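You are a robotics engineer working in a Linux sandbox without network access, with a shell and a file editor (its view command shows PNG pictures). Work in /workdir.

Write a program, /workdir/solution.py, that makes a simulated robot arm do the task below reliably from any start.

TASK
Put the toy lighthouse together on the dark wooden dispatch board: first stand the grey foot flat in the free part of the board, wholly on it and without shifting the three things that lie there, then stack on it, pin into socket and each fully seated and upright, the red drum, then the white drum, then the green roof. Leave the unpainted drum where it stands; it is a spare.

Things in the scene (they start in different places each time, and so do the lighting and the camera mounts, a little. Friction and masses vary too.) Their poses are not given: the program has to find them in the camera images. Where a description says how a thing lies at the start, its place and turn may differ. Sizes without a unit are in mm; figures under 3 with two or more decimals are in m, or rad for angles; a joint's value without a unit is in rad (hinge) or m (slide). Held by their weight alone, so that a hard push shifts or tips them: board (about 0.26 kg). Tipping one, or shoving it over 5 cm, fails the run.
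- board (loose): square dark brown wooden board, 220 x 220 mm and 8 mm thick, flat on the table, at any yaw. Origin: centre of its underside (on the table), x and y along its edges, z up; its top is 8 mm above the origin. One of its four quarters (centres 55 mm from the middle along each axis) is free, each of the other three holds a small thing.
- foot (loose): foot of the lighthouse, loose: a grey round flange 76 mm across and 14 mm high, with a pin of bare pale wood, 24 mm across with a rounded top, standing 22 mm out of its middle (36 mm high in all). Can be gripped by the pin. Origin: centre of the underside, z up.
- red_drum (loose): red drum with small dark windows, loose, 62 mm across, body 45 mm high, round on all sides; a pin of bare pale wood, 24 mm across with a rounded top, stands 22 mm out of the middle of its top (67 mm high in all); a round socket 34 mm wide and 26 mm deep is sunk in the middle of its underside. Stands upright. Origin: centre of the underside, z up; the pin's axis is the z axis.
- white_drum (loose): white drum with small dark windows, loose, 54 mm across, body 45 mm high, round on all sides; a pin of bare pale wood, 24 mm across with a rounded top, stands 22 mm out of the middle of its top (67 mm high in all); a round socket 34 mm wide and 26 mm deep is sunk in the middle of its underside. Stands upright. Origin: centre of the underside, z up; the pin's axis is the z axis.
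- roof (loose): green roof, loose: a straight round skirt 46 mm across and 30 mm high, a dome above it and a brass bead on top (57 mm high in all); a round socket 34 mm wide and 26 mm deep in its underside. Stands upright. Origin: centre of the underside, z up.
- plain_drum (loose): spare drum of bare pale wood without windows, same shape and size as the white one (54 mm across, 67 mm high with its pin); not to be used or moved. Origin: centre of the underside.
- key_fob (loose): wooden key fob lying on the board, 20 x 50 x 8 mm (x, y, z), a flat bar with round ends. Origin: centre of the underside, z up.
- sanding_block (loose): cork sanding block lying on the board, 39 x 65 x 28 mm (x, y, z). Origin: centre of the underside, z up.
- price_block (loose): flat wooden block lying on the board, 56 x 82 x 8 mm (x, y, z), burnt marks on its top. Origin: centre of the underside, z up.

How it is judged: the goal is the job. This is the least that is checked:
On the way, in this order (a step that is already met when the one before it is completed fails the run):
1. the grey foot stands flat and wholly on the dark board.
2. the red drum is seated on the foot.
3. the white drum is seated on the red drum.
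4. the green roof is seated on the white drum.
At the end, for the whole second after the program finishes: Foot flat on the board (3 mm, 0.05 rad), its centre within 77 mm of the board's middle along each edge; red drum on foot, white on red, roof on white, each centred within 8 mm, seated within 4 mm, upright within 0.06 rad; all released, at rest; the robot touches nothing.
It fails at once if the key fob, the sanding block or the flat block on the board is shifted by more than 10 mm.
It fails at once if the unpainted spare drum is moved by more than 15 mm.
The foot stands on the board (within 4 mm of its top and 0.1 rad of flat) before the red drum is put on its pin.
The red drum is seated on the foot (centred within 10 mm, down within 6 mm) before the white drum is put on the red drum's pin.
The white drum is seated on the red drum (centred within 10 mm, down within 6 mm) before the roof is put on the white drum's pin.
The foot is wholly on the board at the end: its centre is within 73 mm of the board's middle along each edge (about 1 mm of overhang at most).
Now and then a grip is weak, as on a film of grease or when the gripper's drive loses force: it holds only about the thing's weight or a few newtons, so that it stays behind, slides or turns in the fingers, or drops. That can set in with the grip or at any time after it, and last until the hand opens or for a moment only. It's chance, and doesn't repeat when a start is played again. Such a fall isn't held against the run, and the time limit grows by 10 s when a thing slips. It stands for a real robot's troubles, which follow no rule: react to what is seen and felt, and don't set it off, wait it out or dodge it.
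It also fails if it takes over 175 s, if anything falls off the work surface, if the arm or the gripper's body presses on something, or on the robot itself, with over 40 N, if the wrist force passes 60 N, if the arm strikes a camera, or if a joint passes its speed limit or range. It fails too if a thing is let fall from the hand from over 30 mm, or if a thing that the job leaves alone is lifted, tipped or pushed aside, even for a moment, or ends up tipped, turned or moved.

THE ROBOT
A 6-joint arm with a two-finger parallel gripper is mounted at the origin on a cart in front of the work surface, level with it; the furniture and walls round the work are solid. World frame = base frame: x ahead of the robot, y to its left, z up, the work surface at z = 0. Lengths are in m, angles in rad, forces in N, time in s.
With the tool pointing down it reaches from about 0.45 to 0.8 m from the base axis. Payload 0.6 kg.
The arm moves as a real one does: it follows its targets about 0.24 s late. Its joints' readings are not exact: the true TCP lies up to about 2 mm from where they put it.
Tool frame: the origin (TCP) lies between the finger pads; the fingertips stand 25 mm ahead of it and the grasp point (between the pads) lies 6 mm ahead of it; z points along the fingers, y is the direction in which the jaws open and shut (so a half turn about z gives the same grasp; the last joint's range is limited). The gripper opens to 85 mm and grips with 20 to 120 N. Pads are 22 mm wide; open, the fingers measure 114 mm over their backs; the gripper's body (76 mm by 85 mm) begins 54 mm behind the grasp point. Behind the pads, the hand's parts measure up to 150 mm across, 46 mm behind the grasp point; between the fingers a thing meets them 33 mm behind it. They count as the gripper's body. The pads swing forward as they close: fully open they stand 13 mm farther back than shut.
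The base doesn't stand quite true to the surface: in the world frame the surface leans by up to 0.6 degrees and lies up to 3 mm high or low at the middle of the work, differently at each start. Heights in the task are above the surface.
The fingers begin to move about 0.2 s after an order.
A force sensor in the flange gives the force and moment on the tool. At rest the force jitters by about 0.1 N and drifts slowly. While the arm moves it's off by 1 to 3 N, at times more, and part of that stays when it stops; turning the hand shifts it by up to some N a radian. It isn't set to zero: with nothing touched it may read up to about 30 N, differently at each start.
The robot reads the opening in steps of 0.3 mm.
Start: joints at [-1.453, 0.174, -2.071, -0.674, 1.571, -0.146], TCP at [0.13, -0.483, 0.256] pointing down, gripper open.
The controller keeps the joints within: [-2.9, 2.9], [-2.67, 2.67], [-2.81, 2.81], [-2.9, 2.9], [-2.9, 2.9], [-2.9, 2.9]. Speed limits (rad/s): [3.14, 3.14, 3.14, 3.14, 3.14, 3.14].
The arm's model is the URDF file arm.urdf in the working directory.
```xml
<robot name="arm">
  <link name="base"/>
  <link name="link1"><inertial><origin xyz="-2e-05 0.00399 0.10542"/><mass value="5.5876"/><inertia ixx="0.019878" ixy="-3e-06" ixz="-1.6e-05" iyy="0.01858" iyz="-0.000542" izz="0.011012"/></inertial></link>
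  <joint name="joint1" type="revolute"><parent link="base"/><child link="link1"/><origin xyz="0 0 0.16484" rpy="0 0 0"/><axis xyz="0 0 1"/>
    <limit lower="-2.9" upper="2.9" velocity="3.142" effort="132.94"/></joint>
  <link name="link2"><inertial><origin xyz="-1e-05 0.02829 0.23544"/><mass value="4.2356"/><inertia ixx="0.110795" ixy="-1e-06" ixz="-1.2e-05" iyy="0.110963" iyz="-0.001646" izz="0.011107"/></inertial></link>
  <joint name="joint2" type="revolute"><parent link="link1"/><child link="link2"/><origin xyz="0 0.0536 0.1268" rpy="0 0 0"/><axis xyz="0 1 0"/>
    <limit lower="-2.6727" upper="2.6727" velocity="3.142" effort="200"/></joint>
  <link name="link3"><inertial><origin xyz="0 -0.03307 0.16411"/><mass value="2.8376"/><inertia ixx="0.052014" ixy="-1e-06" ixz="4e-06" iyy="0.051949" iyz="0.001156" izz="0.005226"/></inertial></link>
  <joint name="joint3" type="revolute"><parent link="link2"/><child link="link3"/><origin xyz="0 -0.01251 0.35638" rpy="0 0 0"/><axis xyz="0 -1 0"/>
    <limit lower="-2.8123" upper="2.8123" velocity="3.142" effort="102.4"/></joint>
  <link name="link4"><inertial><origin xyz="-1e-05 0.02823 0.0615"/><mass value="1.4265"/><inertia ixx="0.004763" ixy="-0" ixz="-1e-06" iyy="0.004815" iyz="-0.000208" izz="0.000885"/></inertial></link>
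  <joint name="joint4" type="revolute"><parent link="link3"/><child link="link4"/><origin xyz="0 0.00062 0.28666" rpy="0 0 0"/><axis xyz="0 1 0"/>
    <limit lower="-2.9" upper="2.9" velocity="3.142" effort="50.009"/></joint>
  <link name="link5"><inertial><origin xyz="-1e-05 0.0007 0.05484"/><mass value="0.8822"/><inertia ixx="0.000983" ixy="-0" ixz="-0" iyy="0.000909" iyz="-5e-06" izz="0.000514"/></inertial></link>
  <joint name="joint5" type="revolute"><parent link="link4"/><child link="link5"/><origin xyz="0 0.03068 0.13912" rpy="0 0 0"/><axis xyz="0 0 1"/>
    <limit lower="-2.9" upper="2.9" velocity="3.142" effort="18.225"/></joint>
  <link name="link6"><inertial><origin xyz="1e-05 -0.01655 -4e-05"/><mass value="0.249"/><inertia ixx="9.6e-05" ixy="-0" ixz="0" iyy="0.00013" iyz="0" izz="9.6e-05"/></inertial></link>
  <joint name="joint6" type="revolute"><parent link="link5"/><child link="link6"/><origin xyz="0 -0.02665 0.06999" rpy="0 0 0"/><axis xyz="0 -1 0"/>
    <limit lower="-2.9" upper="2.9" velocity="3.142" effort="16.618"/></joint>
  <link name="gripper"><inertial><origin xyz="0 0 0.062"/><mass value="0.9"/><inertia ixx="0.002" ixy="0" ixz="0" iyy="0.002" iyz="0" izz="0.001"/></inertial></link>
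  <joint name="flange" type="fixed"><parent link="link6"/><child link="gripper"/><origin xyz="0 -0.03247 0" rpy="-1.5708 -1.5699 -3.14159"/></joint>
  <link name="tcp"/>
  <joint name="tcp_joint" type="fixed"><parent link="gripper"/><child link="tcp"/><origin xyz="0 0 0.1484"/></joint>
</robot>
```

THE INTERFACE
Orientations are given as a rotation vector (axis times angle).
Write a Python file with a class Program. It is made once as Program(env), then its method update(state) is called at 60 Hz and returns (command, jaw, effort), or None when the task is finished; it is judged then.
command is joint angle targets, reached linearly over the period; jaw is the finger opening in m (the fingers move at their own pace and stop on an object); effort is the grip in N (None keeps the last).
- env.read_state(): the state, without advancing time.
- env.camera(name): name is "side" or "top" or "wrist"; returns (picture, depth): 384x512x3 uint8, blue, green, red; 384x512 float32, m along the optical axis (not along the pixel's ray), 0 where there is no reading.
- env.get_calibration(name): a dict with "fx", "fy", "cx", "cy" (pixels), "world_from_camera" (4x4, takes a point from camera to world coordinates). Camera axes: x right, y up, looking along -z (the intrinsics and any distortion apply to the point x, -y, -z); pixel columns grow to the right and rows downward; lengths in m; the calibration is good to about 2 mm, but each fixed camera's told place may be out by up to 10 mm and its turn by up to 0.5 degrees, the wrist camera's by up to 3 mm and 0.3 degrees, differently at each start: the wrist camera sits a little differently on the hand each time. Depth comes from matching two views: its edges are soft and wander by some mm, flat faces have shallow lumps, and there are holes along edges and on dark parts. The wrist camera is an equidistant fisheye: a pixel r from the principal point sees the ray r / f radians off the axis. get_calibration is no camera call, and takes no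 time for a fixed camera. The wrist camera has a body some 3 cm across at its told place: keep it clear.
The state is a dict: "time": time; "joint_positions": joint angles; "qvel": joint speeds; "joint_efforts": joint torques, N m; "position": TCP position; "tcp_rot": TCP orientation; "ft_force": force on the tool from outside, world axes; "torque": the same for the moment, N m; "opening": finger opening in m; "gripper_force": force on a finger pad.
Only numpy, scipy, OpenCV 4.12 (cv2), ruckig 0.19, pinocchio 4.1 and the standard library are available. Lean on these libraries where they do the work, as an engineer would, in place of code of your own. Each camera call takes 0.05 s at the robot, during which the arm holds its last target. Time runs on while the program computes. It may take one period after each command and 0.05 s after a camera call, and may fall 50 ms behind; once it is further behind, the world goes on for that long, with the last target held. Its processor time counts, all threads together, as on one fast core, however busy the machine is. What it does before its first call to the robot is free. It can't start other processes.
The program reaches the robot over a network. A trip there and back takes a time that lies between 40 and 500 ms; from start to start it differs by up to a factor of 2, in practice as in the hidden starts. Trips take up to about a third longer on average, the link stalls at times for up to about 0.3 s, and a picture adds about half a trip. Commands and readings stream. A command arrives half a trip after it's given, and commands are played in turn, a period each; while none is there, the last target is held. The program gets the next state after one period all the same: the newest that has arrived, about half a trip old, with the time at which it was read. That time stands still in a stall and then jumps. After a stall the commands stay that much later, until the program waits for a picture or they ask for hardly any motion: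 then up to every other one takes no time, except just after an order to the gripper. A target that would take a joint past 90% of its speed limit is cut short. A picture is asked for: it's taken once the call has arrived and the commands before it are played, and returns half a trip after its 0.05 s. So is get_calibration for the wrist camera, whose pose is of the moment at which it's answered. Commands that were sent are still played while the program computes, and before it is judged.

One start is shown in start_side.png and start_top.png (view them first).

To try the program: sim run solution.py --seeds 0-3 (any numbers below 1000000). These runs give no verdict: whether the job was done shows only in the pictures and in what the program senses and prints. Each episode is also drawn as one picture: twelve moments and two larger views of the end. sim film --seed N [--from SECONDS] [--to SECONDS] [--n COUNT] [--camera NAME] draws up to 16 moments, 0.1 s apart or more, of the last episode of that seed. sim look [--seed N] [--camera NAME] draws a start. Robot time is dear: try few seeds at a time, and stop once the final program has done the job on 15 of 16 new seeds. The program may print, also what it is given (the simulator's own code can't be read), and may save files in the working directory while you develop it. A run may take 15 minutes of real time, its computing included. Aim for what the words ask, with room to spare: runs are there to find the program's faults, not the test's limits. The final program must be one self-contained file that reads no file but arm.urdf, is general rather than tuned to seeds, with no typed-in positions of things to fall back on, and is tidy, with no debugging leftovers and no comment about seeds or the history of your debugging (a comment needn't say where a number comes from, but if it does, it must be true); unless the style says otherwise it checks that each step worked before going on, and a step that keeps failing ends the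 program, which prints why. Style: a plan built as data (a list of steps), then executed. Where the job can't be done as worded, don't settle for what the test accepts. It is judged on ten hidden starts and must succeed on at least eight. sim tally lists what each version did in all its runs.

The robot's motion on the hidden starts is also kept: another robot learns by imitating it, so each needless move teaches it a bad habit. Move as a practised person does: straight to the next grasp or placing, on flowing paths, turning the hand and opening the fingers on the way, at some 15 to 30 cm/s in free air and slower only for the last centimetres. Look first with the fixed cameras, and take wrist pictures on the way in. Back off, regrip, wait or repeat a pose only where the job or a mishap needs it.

View /workdir/start_side.png

View /workdir/start_top.png

```bash
cd /workdir; ls -la; cat arm.urdf | head -50; sim --help; sim run --help; sim film --help; sim look --help; nproc; python3 --version
```

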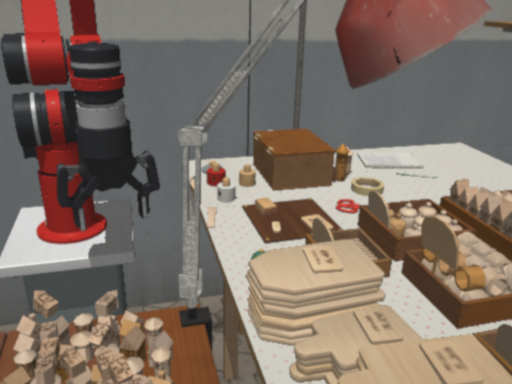

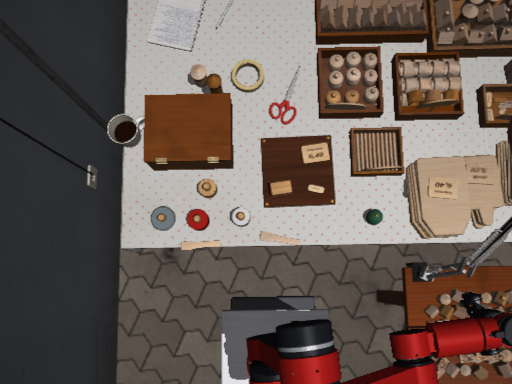

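```text
total 484
drwxr-xr-x  3 agent agent   4096 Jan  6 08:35 .
drwxr-xr-x 23 root  root    4096 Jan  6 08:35 ..
-rw-r--r--  1 agent agent   3061 Jan  1  1970 arm.urdf
drwxr-xr-x  2 agent agent   4096 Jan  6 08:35 pics
-rw-r--r--  1 agent agent 233150 Jan  1  1970 start_side.png
-rw-r--r--  1 agent agent 245380 Jan  1  1970 start_top.png
<robot name="arm">
  <link name="base"/>
  <link name="link1"><inertial><origin xyz="-2e-05 0.00399 0.10542"/><mass value="5.5876"/><inertia ixx="0.019878" ixy="-3e-06" ixz="-1.6e-05" iyy="0.01858" iyz="-0.000542" izz="0.011012"/></inertial></link>
  <joint name="joint1" type="revolute"><parent link="base"/><child link="link1"/><origin xyz="0 0 0.16484" rpy="0 0 0"/><axis xyz="0 0 1"/>
    <limit lower="-2.9" upper="2.9" velocity="3.142" effort="132.94"/></joint>
  <link name="link2"><inertial><origin xyz="-1e-05 0.02829 0.23544"/><mass value="4.2356"/><inertia ixx="0.110795" ixy="-1e-06" ixz="-1.2e-05" iyy="0.110963" iyz="-0.001646" izz="0.011107"/></inertial></link>
  <joint name="joint2" type="revolute"><parent link="link1"/><child link="link2"/><origin xyz="0 0.0536 0.1268" rpy="0 0 0"/><axis xyz="0 1 0"/>
    <limit lower="-2.6727" upper="2.6727" velocity="3.142" effort="200"/></joint>
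  <link name="link3"><inertial><origin xyz="0 -0.03307 0.16411"/><mass value="2.8376"/><inertia ixx="0.052014" ixy="-1e-06" ixz="4e-06" iyy="0.051949" iyz="0.001156" izz="0.005226"/></inertial></link>
  <joint name="joint3" type="revolute"><parent link="link2"/><child link="link3"/><origin xyz="0 -0.01251 0.35638" rpy="0 0 0"/><axis xyz="0 -1 0"/>
    <limit lower="-2.8123" upper="2.8123" velocity="3.142" effort="102.4"/></joint>
  <link name="link4"><inertial><origin xyz="-1e-05 0.02823 0.0615"/><mass value="1.4265"/><inertia ixx="0.004763" ixy="-0" ixz="-1e-06" iyy="0.004815" iyz="-0.000208" izz="0.000885"/></inertial></link>
  <joint name="joint4" type="revolute"><parent link="link3"/><child link="link4"/><origin xyz="0 0.00062 0.28666" rpy="0 0 0"/><axis xyz="0 1 0"/>
    <limit lower="-2.9" upper="2.9" velocity="3.142" effort="50.009"/></joint>
  <link name="link5"><inertial><origin xyz="-1e-05 0.0007 0.05484"/><mass value="0.8822"/><inertia ixx="0.000983" ixy="-0" ixz="-0" iyy="0.000909" iyz="-5e-06" izz="0.000514"/></inertial></link>
  <joint name="joint5" type="revolute"><parent link="link4"/><child link="link5"/><origin xyz="0 0.03068 0.13912" rpy="0 0 0"/><axis xyz="0 0 1"/>
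    <limit lower="-2.9" upper="2.9" velocity="3.142" effort="18.225"/></joint>
  <link name="link6"><inertial><origin xyz="1e-05 -0.01655 -4e-05"/><mass value="0.249"/><inertia ixx="9.6e-05" ixy="-0" ixz="0" iyy="0.00013" iyz="0" izz="9.6e-05"/></inertial></link>
  <joint name="joint6" type="revolute"><parent link="link5"/><child link="link6"/><origin xyz="0 -0.02665 0.06999" rpy="0 0 0"/><axis xyz="0 -1 0"/>
    <limit lower="-2.9" upper="2.9" velocity="3.142" effort="16.618"/></joint>
  <link name="gripper"><inertial><origin xyz="0 0 0.062"/><mass value="0.9"/><inertia ixx="0.002" ixy="0" ixz="0" iyy="0.002" iyz="0" izz="0.001"/></inertial></link>
  <joint name="flange" type="fixed"><parent link="link6"/><child link="gripper"/><origin xyz="0 -0.03247 0" rpy="-1.5708 -1.5699 -3.14159"/></joint>
  <link name="tcp"/>
  <joint name="tcp_joint" type="fixed"><parent link="gripper"/><child link="tcp"/><origin xyz="0 0 0.1484"/></joint>
</robot>usage: sim [-h] {run,look,film,tally} ...

positional arguments:
  {run,look,film,tally}

options:
  -h, --help            show this help message and exit
usage: sim run [-h] [--seeds SEEDS] [--film] program

positional arguments:
  program

options:
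  -h, --help     show this help message and exit
  --seeds SEEDS
  --film
usage: sim film [-h] [--seed SEED] [--from START] [--to STOP] [--n N]
                [--camera CAMERA]

options:
  -h, --help       show this help message and exit
  --seed SEED
  --from START
  --to STOP
  --n N
  --camera CAMERA
usage: sim look [-h] [--seed SEED] [--camera CAMERA]

options:
  -h, --help       show this help message and exit
  --seed SEED
  --camera CAMERA
4
Python 3.13.15
```

```bash
cd /workdir; for s in 0 1 2 3 4 5; do sim look --seed $s; done; sim look --seed 0 --camera wrist; ls pics
```

```text
picture: /workdir/pics/look_1.png
picture: /workdir/pics/look_2.png
picture: /workdir/pics/look_3.png
picture: /workdir/pics/look_4.png
picture: /workdir/pics/look_5.png
picture: /workdir/pics/look_6.png
picture: /workdir/pics/look_7.png
look_1.png
look_2.png
look_3.png
look_4.png
look_5.png
look_6.png
look_7.png
```

```bash
cd /workdir; python3 -c "
import cv2,numpy as np
for i in range(1,8): print(cv2.imread(f'pics/look_{i}.png').shape)
"
```

View /workdir/pics/look_1.png

View /workdir/pics/look_7.png

```text
(384, 512, 3)
(384, 512, 3)
(384, 512, 3)
(384, 512, 3)
(384, 512, 3)
(384, 512, 3)
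(384, 512, 3)
```

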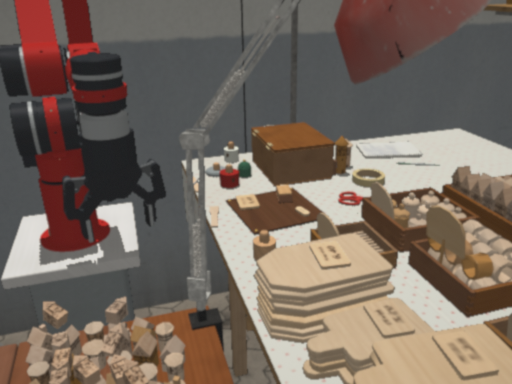

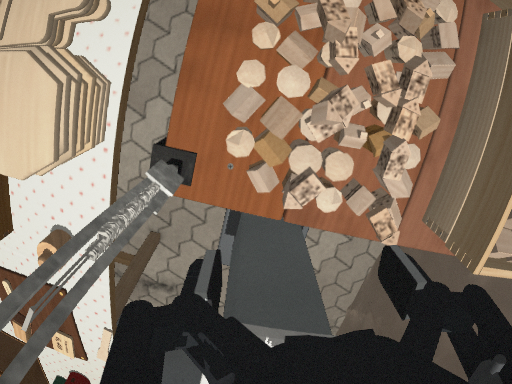

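```bash
cd /workdir; rm pics/*; for s in 0 1 2 3 4 5 6 7 8 9 10 11; do sim look --seed $s --camera top; done; ls pics; python3 -c "
import cv2,numpy as np,glob,re
fs=sorted(glob.glob('pics/look_*.png'),key=lambda s:int(re.findall(r'\d+',s)[0]))
ims=[cv2.resize(cv2.imread(f)[60:280,100:450],None,fx=1.6,fy=1.6,interpolation=cv2.INTER_CUBIC) for f in fs]
cv2.imwrite('pics/m.png',np.vstack([np.hstack(ims[i:i+3]) for i in range(0,12,3)]))
"
```

View /workdir/pics/m.png

```text
picture: /workdir/pics/look_8.png
picture: /workdir/pics/look_9.png
picture: /workdir/pics/look_10.png
picture: /workdir/pics/look_11.png
picture: /workdir/pics/look_12.png
picture: /workdir/pics/look_13.png
picture: /workdir/pics/look_14.png
picture: /workdir/pics/look_15.png
picture: /workdir/pics/look_16.png
picture: /workdir/pics/look_17.png
picture: /workdir/pics/look_18.png
picture: /workdir/pics/look_19.png
look_10.png
look_11.png
look_12.png
look_13.png
look_14.png
look_15.png
look_16.png
look_17.png
look_18.png
look_19.png
look_8.png
look_9.png
```

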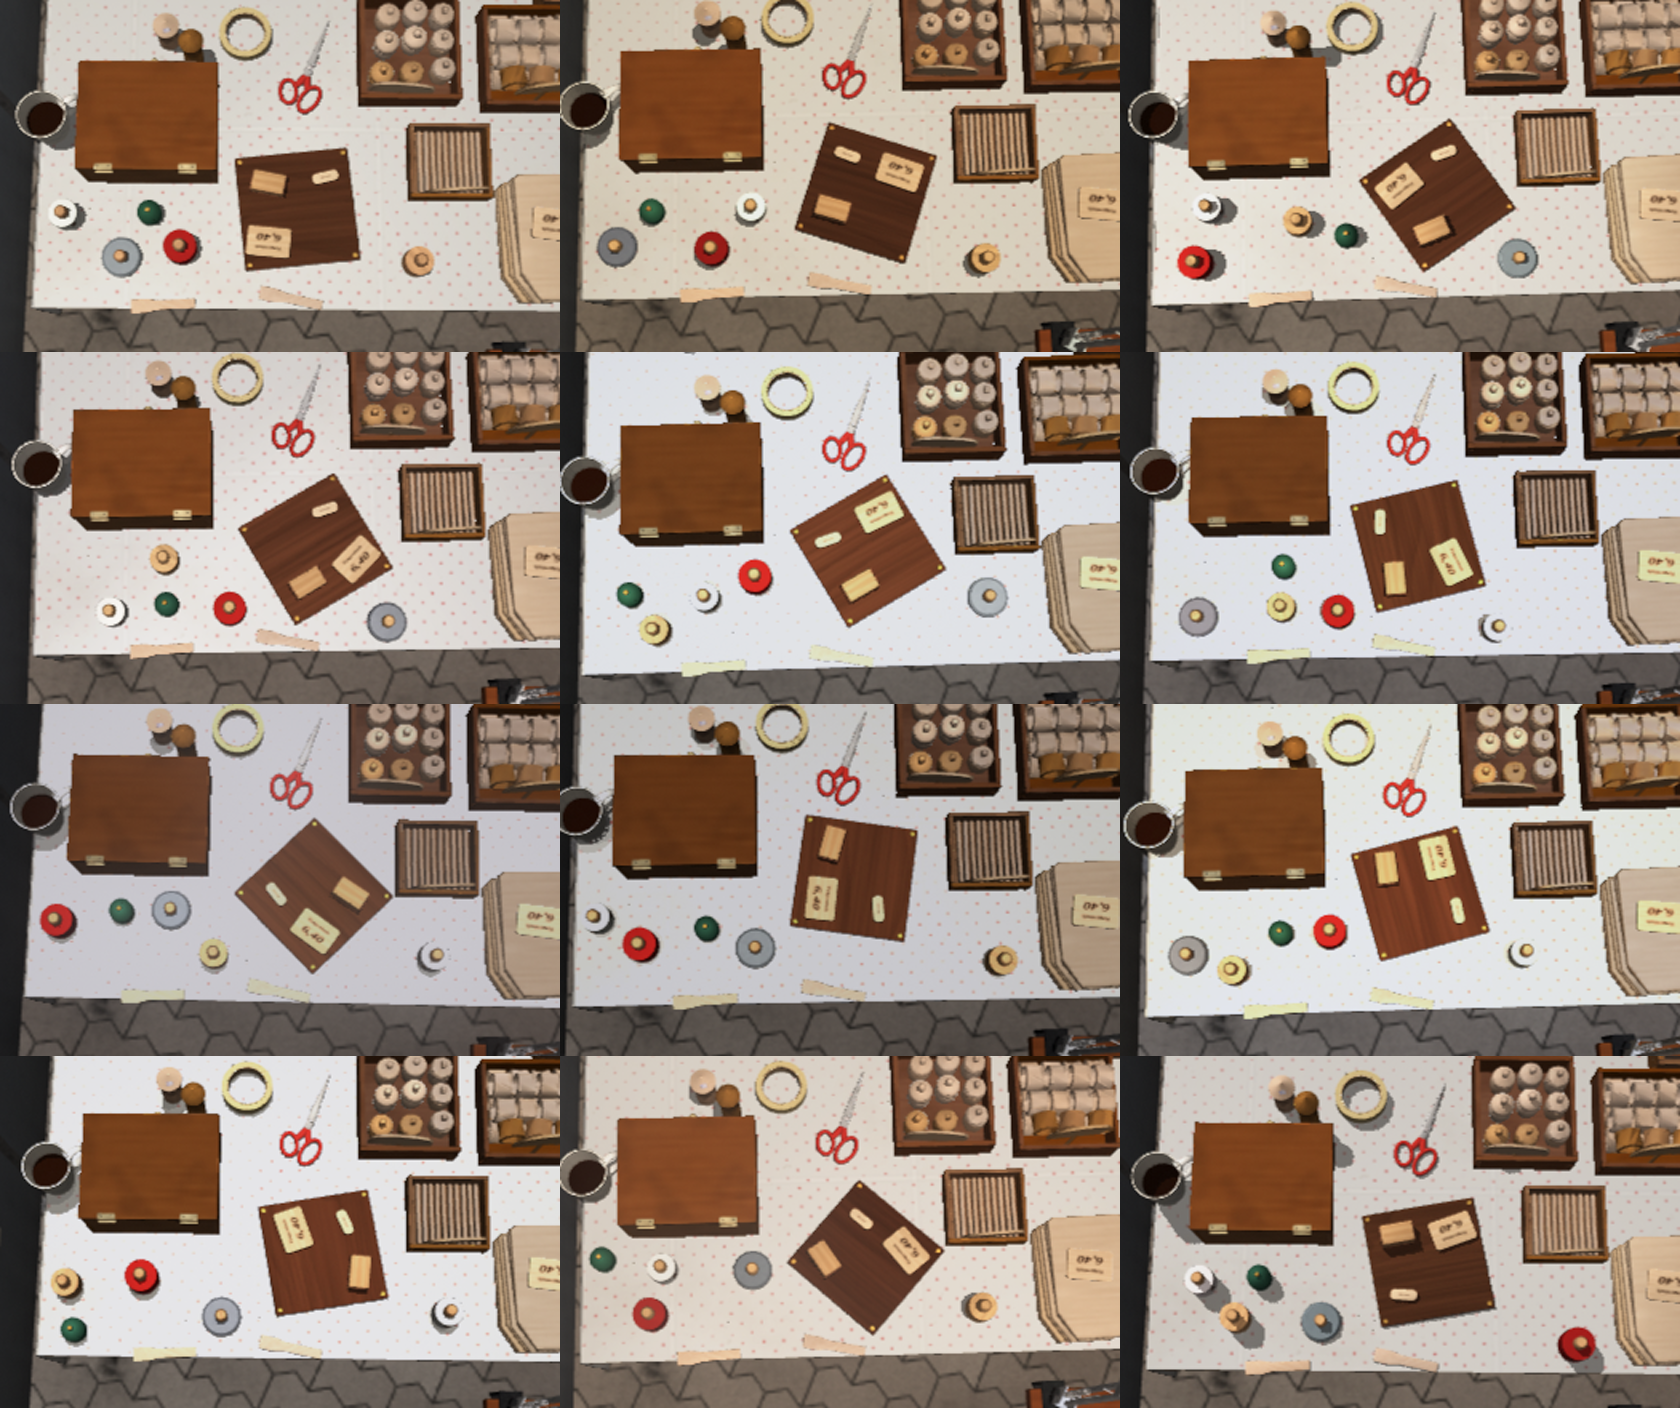

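```bash
cd /workdir; mkdir -p data; cat > cap.py <<'E'
import numpy as np, pickle, time, os
class Program:
    def __init__(s, env):
        s.env=env; s.n=0
    def update(s, st):
        env=s.env
        d={'state':st}
        for c in ('top','side','wrist'):
            t=env.read_state()['time']
            d[c]=env.camera(c); t1=env.read_state()['time']
            d[c+'_cal']=env.get_calibration(c)
            print(c,t,t1,env.read_state()['time'])
        d['top2']=env.camera('top')
        i=len(os.listdir('/workdir/data'))
        pickle.dump(d,open(f'/workdir/data/cap_{time.time_ns()}.pkl','wb'))
        print(st); print({k:v for k,v in d.items() if k.endswith('cal')})
        return None
E
sim run cap.py --seeds 0-0; ls data pics
```

```text
seed 0: ran (2.36 s)
  peaks (forces smoothed over 0.04 s; joint_speed as a share of its limit): {'wrist_N': 0.43, 'joint_speed': 0.0}
  printed:
    top 0.0 0.1667 0.1667
    side 0.1667 0.3833 0.3833
    wrist 0.3833 0.5917 0.7667
    {'time': 0.0, 'joint_positions': array([-1.45328428,  0.17952503, -2.07999413, -0.66847122,  1.57081064,
           -0.14621722]), 'qvel': array([ 0.00094158, -0.00421319,  0.00608988, -0.00554007, -0.00060534,
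           -0.00027386]), 'joint_efforts': array([-4.33881372e-02, -2.20086388e+01,  1.59182175e+01, -4.81119497e+00,
           -7.46840359e-03,  1.56003141e-02]), 'position': array([ 0.12932096, -0.47795349,  0.24839327]), 'tcp_rot': array([-2.48178548,  1.90231176,  0.02206059]), 'ft_force': array([ 2.6820025 ,  4.98413286, -8.33753471]), 'torque': array([ 0.16700315, -0.01377574,  0.04701075]), 'gripper_force': 0.0, 'opening': 0.08533}
    {'top_cal': {'fx': 517.2301014888474, 'fy': 517.2301014888474, 'cx': 258.09128891533464, 'cy': 194.31314036438613, 'world_from_camera': array([[-2.37578087e-04,  9.86159230e-01, -1.65800833e-01,
             2.60279378e-01],
           [-9.99992550e-01, -8.73093779e-04, -3.76013294e-03,
             4.45924503e-02],
           [-3.85284948e-03,  1.65798704e-01,  9.86152090e-01,
             1.56911370e+00],
           [ 0.00000000e+00,  0.00000000e+00,  0.00000000e+00,
             1.00000000e+00]])}, 'side_cal': {'fx': 468.11619582699194, 'fy': 468.11619582699194, 'cx': 257.7055192345509, 'cy': 189.2596061116951, 'world_from_camera': array([[ 0.95687797,  0.13840943, -0.25539653,  0.15431293],
           [-0.28927552,  0.37369824, -0.88128843, -1.15473709],
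           [-0.0265374 ,  0.91716545,  0.39762207,  0.57599827],
           [ 0.        ,  0.        ,  0.        ,  1.        ]])}, 'wrist_cal': {'fx': 297.3186396354542, 'fy': 297.3186396354542, 'cx': 256.45303943801247, 'cy': 187.72300322461822, 'world_from_camera': array([[-0.9659549 ,  0.24338938,  0.08770823,  0.17432536],
           [-0.25870212, -0.90599075, -0.33504325, -0.55632136],
           [-0.00208313, -0.34632698,  0.93811155,  0.36581999],
           [ 0.        ,  0.        ,  0.        ,  1.        ]])}}
1 run
data:
cap_1799224909642441589.pkl

pics:
look_10.png
look_11.png
look_12.png
look_13.png
look_14.png
look_15.png
look_16.png
look_17.png
look_18.png
look_19.png
look_8.png
look_9.png
m.png
```

```bash
cd /workdir; sed -i '/print(st)/d; s/^            print(c,t,t1.*$//' cap.py; sed -i 's/^        return None/        print(st["joint_positions"], env.read_state()["joint_positions"], env.read_state()["time"])\n        return None/' cap.py; sim run cap.py --seeds 1-15 | grep -v peaks | grep -v printed; cd data; i=0; for f in $(ls cap_*.pkl); do mv $f s$i.pkl; i=$((i+1)); done; ls
```

```text
seed 1: ran (2.25 s)
    [-1.45336348  0.17372791 -2.0708943  -0.66861458  1.57078739 -0.14619596] [-1.45336773  0.17370854 -2.07081012 -0.66860506  1.57078598 -0.1462009 ] 0.8917
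seed 2: ran (2.18 s)
    [-1.45324408  0.1795258  -2.08000614 -0.66850875  1.57081043 -0.14618905] [-1.4532577   0.17959579 -2.08014111 -0.66842086  1.57080608 -0.14620714] 0.8417
seed 3: ran (2.17 s)
    [-1.45319374  0.17372128 -2.08006341 -0.66856372  1.57085669 -0.14620012] [-1.45319963  0.17371874 -2.08006737 -0.66854891  1.57083724 -0.14619706] 0.825
seed 4: ran (2.13 s)
    [-1.45334697  0.17957096 -2.07996517 -0.66847416  1.57079511 -0.14620072] [-1.45335957  0.17969643 -2.08021332 -0.66832772  1.57077349 -0.14620458] 0.7833
seed 5: ran (2.42 s)
    [-1.45326188  0.17950755 -2.0800218  -0.66848168  1.5708172  -0.14621066] [-1.45327745  0.17958987 -2.08018106 -0.6683667   1.57081612 -0.1462042 ] 1.0583
seed 6: ran (2.6 s)
    [-1.45335433  0.17371834 -2.07089366 -0.66860879  1.57077999 -0.1461905 ] [-1.45335141  0.17370651 -2.07081251 -0.66859542  1.57079489 -0.14620337] 1.2333
seed 7: ran (2.39 s)
    [-1.45323218  0.17952081 -2.08001717 -0.6684865   1.57083069 -0.14620835] [-1.45323173  0.17958043 -2.08015209 -0.66839163  1.57083996 -0.1461973 ] 1.025
seed 8: ran (2.08 s)
    [-1.45332521  0.17956124 -2.0799854  -0.66851257  1.57080833 -0.14618817] [-1.45332322  0.17965156 -2.08015697 -0.66840053  1.57079179 -0.14619614] 0.7417
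seed 9: ran (2.17 s)
    [-1.4533487   0.17370978 -2.08002399 -0.66851386  1.57078038 -0.14619461] [-1.45337562  0.17373092 -2.08005709 -0.66852677  1.57078471 -0.14619961] 0.825
seed 10: ran (2.23 s)
    [-1.45333786  0.17954815 -2.07999948 -0.66850592  1.57079611 -0.14620687] [-1.45335044  0.17961938 -2.08014222 -0.66840428  1.57078401 -0.14620379] 0.8917
seed 11: ran (2.29 s)
    [-1.45325899  0.17371919 -2.08004149 -0.66859013  1.57082946 -0.14618871] [-1.45328824  0.17372841 -2.08004463 -0.66857356  1.57082651 -0.14619091] 0.925
seed 12: ran (2.09 s)
    [-1.45324823  0.17959208 -2.079944   -0.66849071  1.57083584 -0.14619793] [-1.4532655   0.17969065 -2.08012978 -0.66835623  1.57082703 -0.14619958] 0.75
seed 13: ran (2.08 s)
    [-1.4533296   0.17954106 -2.07998824 -0.66850807  1.5707952  -0.14620421] [-1.45333684  0.17965268 -2.08020368 -0.66837492  1.57078752 -0.14619525] 0.75
seed 14: ran (2.48 s)
    [-1.45327378  0.17372418 -2.08004569 -0.66857048  1.57085083 -0.14619802] [-1.45327544  0.17373806 -2.08004102 -0.66856465  1.57081853 -0.14620555] 1.1083
seed 15: ran (2.36 s)
    [-1.45325792  0.17371923 -2.08010007 -0.66851472  1.57081939 -0.14619739] [-1.45324854  0.17372263 -2.08009847 -0.66851193  1.5708217  -0.14620771] 0.9917
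15 run
s0.pkl
s1.pkl
s10.pkl
s11.pkl
s12.pkl
s13.pkl
s14.pkl
s15.pkl
s2.pkl
s3.pkl
s4.pkl
s5.pkl
s6.pkl
s7.pkl
s8.pkl
s9.pkl
```

```bash
cd /workdir; cat > util.py <<'E'
import numpy as np, cv2, pickle
def load(i): return pickle.load(open(f'/workdir/data/s{i}.pkl','rb'))
def cloud(depth,cal,fish=False):
    v,u=np.mgrid[:384,:512]
    x=(u-cal['cx'])/cal['fx']; y=(v-cal['cy'])/cal['fy']
    if fish:
        r=np.hypot(x,y)+1e-9; k=np.tan(r)/r; x=x*k;y=y*k
    P=np.stack([x*depth,-y*depth,-depth],-1)
    T=cal['world_from_camera']
    return P@T[:3,:3].T+T[:3,3]
E
python3 -c "
from util import *
d=load(0)
im,dep=d['top']; P=cloud(dep,d['top_cal'])
z=P[...,2]
c=cv2.applyColorMap(np.clip((z+0.02)/0.12*255,0,255).astype(np.uint8),cv2.COLORMAP_TURBO); c[dep==0]=0
a=np.hstack([im[60:280,100:450],c[60:280,100:450]])
z2=cloud(d['top2'][1],d['top_cal'])[...,2]
print(np.std((z-z2)[(dep>0)&(d['top2'][1]>0)]), np.median(abs(z-z2)))
c2=cv2.applyColorMap(np.clip((z2+0.02)/0.12*255,0,255).astype(np.uint8),cv2.COLORMAP_TURBO); c2[d['top2'][1]==0]=0
c3=cv2.applyColorMap(np.clip((z+0.02)/0.04*255,0,255).astype(np.uint8),cv2.COLORMAP_TURBO); c3[dep==0]=0
a=np.vstack([a,np.hstack([c2[60:280,100:450],c3[60:280,100:450]])])
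cv2.imwrite('pics/a.png',cv2.resize(a,None,fx=2.5,fy=2.5,interpolation=cv2.INTER_NEAREST))
im,dep=d['side']; P=cloud(dep,d['side_cal']); z=P[...,2]
c=cv2.applyColorMap(np.clip((z+0.02)/0.8*255,0,255).astype(np.uint8),cv2.COLORMAP_TURBO); c[dep==0]=0
for (u,v) in [(195,140),(200,290),(200,200),(240,70),(280,15),(360,75),(400,30),(340,35),(470,10)]: print(u,v,P[v,u])
im2,dep=d['wrist']; P=cloud(dep,d['wrist_cal'],True); z=P[...,2]
c2=cv2.applyColorMap(np.clip((z+0.3)/0.7*255,0,255).astype(np.uint8),cv2.COLORMAP_TURBO); c2[dep==0]=0
cv2.imwrite('pics/b.png',cv2.resize(np.vstack([np.hstack([im,c]),np.hstack([im2,c2])]),None,fx=1.5,fy=1.5))
"
```

View /workdir/pics/a.png

View /workdir/pics/b.png

```text
0.008642194341546429 0.004506796784452649
195 140 [ 0.25774291 -0.454896    0.3589364 ]
200 290 [ 0.2449119  -0.4507383   0.07801535]
200 200 [ 0.26012253 -0.43887818  0.24864016]
240 70 [ 0.15431293 -1.15473709  0.57599827]
280 15 [ 0.15431293 -1.15473709  0.57599827]
360 75 [ 0.45171612 -0.61202009  0.46882877]
400 30 [ 0.47006492 -0.66489502  0.52615893]
340 35 [ 0.43407023 -0.58620242  0.5163466 ]
470 10 [ 0.54377978 -0.6861271   0.54533871]
```

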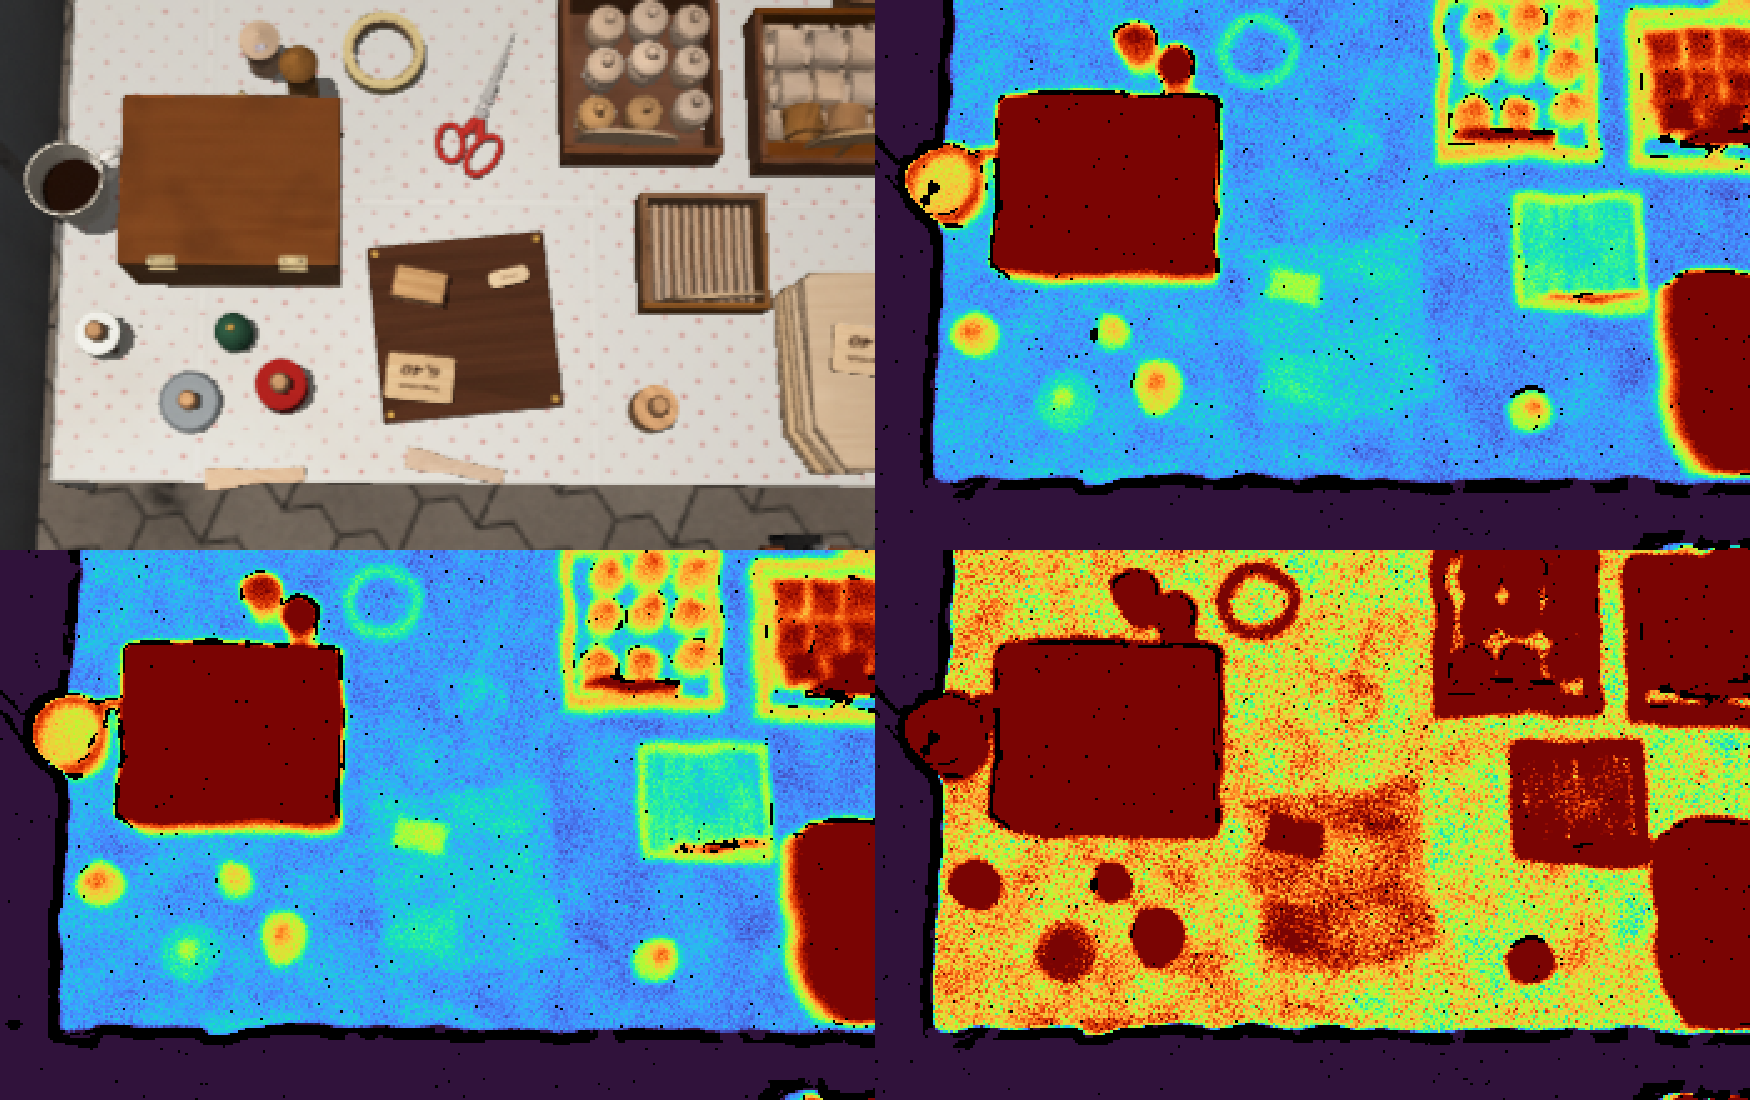

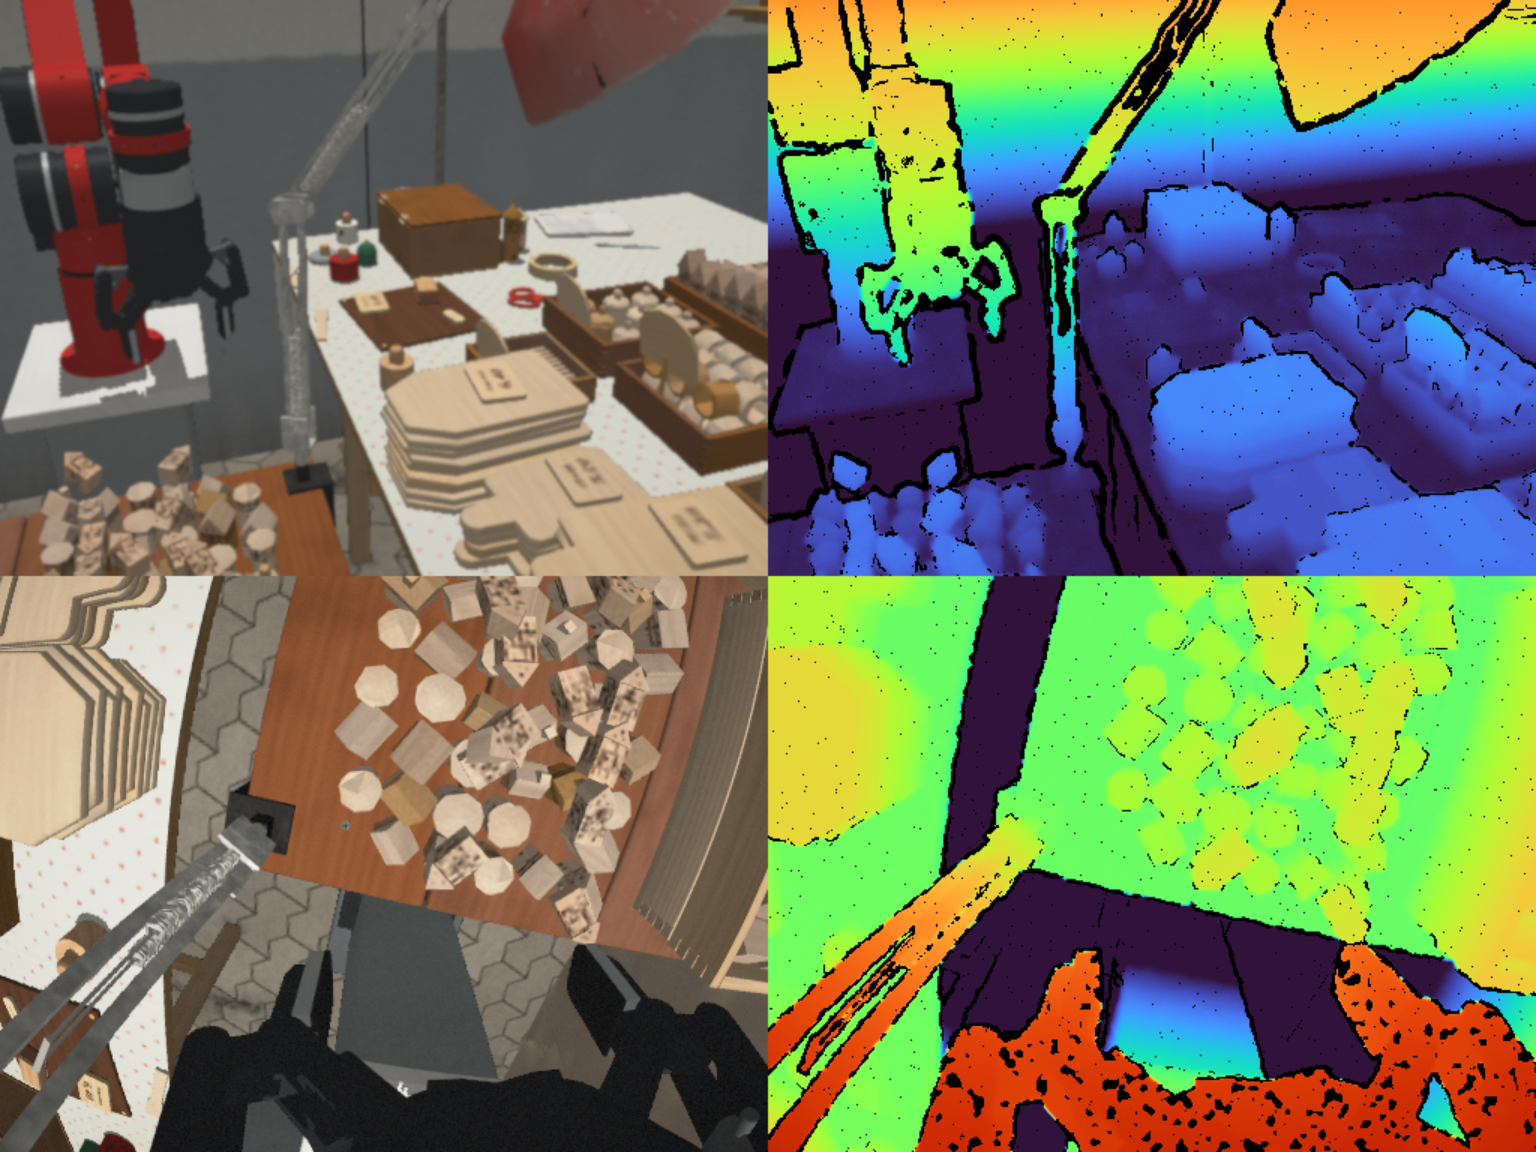

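```bash
cd /workdir; cat > t1.py <<'E'
from util import *
import pinocchio as pin
from scipy.spatial.transform import Rotation as R
np.set_printoptions(precision=4,suppress=True,linewidth=150)
m=pin.buildModelFromUrdf('arm.urdf'); dd=m.createData(); f=m.getFrameId('tcp')
for i in range(8):
    d=load(i); q=d['state']['joint_positions']; pin.framesForwardKinematics(m,dd,q); T=dd.oMf[f].homogeneous
    X=np.linalg.inv(T)@d['wrist_cal']['world_from_camera']
    print(T[:3,3]-d['state']['position'], X[:3,3], R.from_matrix(X[:3,:3]).as_rotvec(), d['wrist_cal']['fx'],d['wrist_cal']['cx'], d['top_cal']['world_from_camera'][:3,3], d['top_cal'].keys())
print(T,X)
for j in range(1,7): print(dd.oMi[j].translation)
ims=[]
for i in (0,5):
    d=load(i)
    img=np.zeros((800,800,3),np.uint8)
    pts=[cloud(d[c][1],d[c+'_cal'],c=='wrist')[d[c][1]>0] for c in ('top','side','wrist')]
    P=np.vstack(pts); P=P[P[:,2]>-0.03]; P=P[P[:,2]<0.9]; P=P[np.argsort(P[:,2])]
    u=((0.8-P[:,1])*500).astype(int); v=((1.2-P[:,0])*500).astype(int); ok=(u>=0)&(u<800)&(v>=0)&(v<800)
    c=cv2.applyColorMap(np.clip(P[ok,2]/0.7*255,0,255).astype(np.uint8),cv2.COLORMAP_TURBO)[:,0]
    img[v[ok],u[ok]]=c
    for r in (0.3,0.4,0.5,0.6): cv2.circle(img,(400,600),int(r*500),(90,90,90),1)
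    ims.append(img)
cv2.imwrite('pics/a.png',np.hstack(ims))
E
python3 t1.py
```

View /workdir/pics/a.png

```text
[-0. -0. -0.] [ 0.085  -0.0234 -0.1191] [2.039  2.0417 0.3429] 297.3186396354542 256.45303943801247 [0.2603 0.0446 1.5691] dict_keys(['fx', 'fy', 'cx', 'cy', 'world_from_camera'])
[-0. -0. -0.] [ 0.085  -0.0234 -0.1192] [2.0392 2.0418 0.3426] 297.3186396354542 256.45303943801247 [0.2437 0.03   1.5812] dict_keys(['fx', 'fy', 'cx', 'cy', 'world_from_camera'])
[-0. -0. -0.] [ 0.085  -0.0234 -0.119 ] [2.039  2.0416 0.343 ] 297.3186396354542 256.45303943801247 [0.2418 0.0237 1.5909] dict_keys(['fx', 'fy', 'cx', 'cy', 'world_from_camera'])
[-0. -0. -0.] [ 0.085  -0.0234 -0.119 ] [2.0389 2.0415 0.3431] 297.3186396354542 256.45303943801247 [0.267  0.0445 1.5579] dict_keys(['fx', 'fy', 'cx', 'cy', 'world_from_camera'])
[-0. -0. -0.] [ 0.0851 -0.0234 -0.1193] [2.0393 2.0419 0.3424] 297.3186396354542 256.45303943801247 [0.2678 0.045  1.5605] dict_keys(['fx', 'fy', 'cx', 'cy', 'world_from_camera'])
[-0. -0. -0.] [ 0.085  -0.0234 -0.1191] [2.039  2.0417 0.3429] 297.3186396354542 256.45303943801247 [0.2338 0.0276 1.5839] dict_keys(['fx', 'fy', 'cx', 'cy', 'world_from_camera'])
[-0. -0. -0.] [ 0.0851 -0.0234 -0.1193] [2.0393 2.0419 0.3424] 297.3186396354542 256.45303943801247 [0.2509 0.0207 1.5927] dict_keys(['fx', 'fy', 'cx', 'cy', 'world_from_camera'])
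[-0. -0. -0.] [ 0.085  -0.0234 -0.119 ] [2.039  2.0416 0.343 ] 297.3186396354542 256.45303943801247 [0.2378 0.0471 1.5812] dict_keys(['fx', 'fy', 'cx', 'cy', 'world_from_camera'])
[[ 0.2597 -0.9657 -0.0024  0.1293]
 [-0.9655 -0.2597  0.0201 -0.478 ]
 [-0.02   -0.0029 -0.9998  0.2484]
 [ 0.      0.      0.      1.    ]] [[-0.0011  0.9448  0.3275  0.085 ]
 [ 1.      0.0013 -0.0004 -0.0234]
 [-0.0008  0.3275 -0.9448 -0.119 ]
 [ 0.      0.      0.      1.    ]]
[0.     0.     0.1648]
[0.0532 0.0063 0.2916]
[ 0.0483 -0.0584  0.6423]
[ 0.0748 -0.2781  0.4601]
[ 0.1216 -0.4126  0.4573]
[ 0.1297 -0.4816  0.4292]
```

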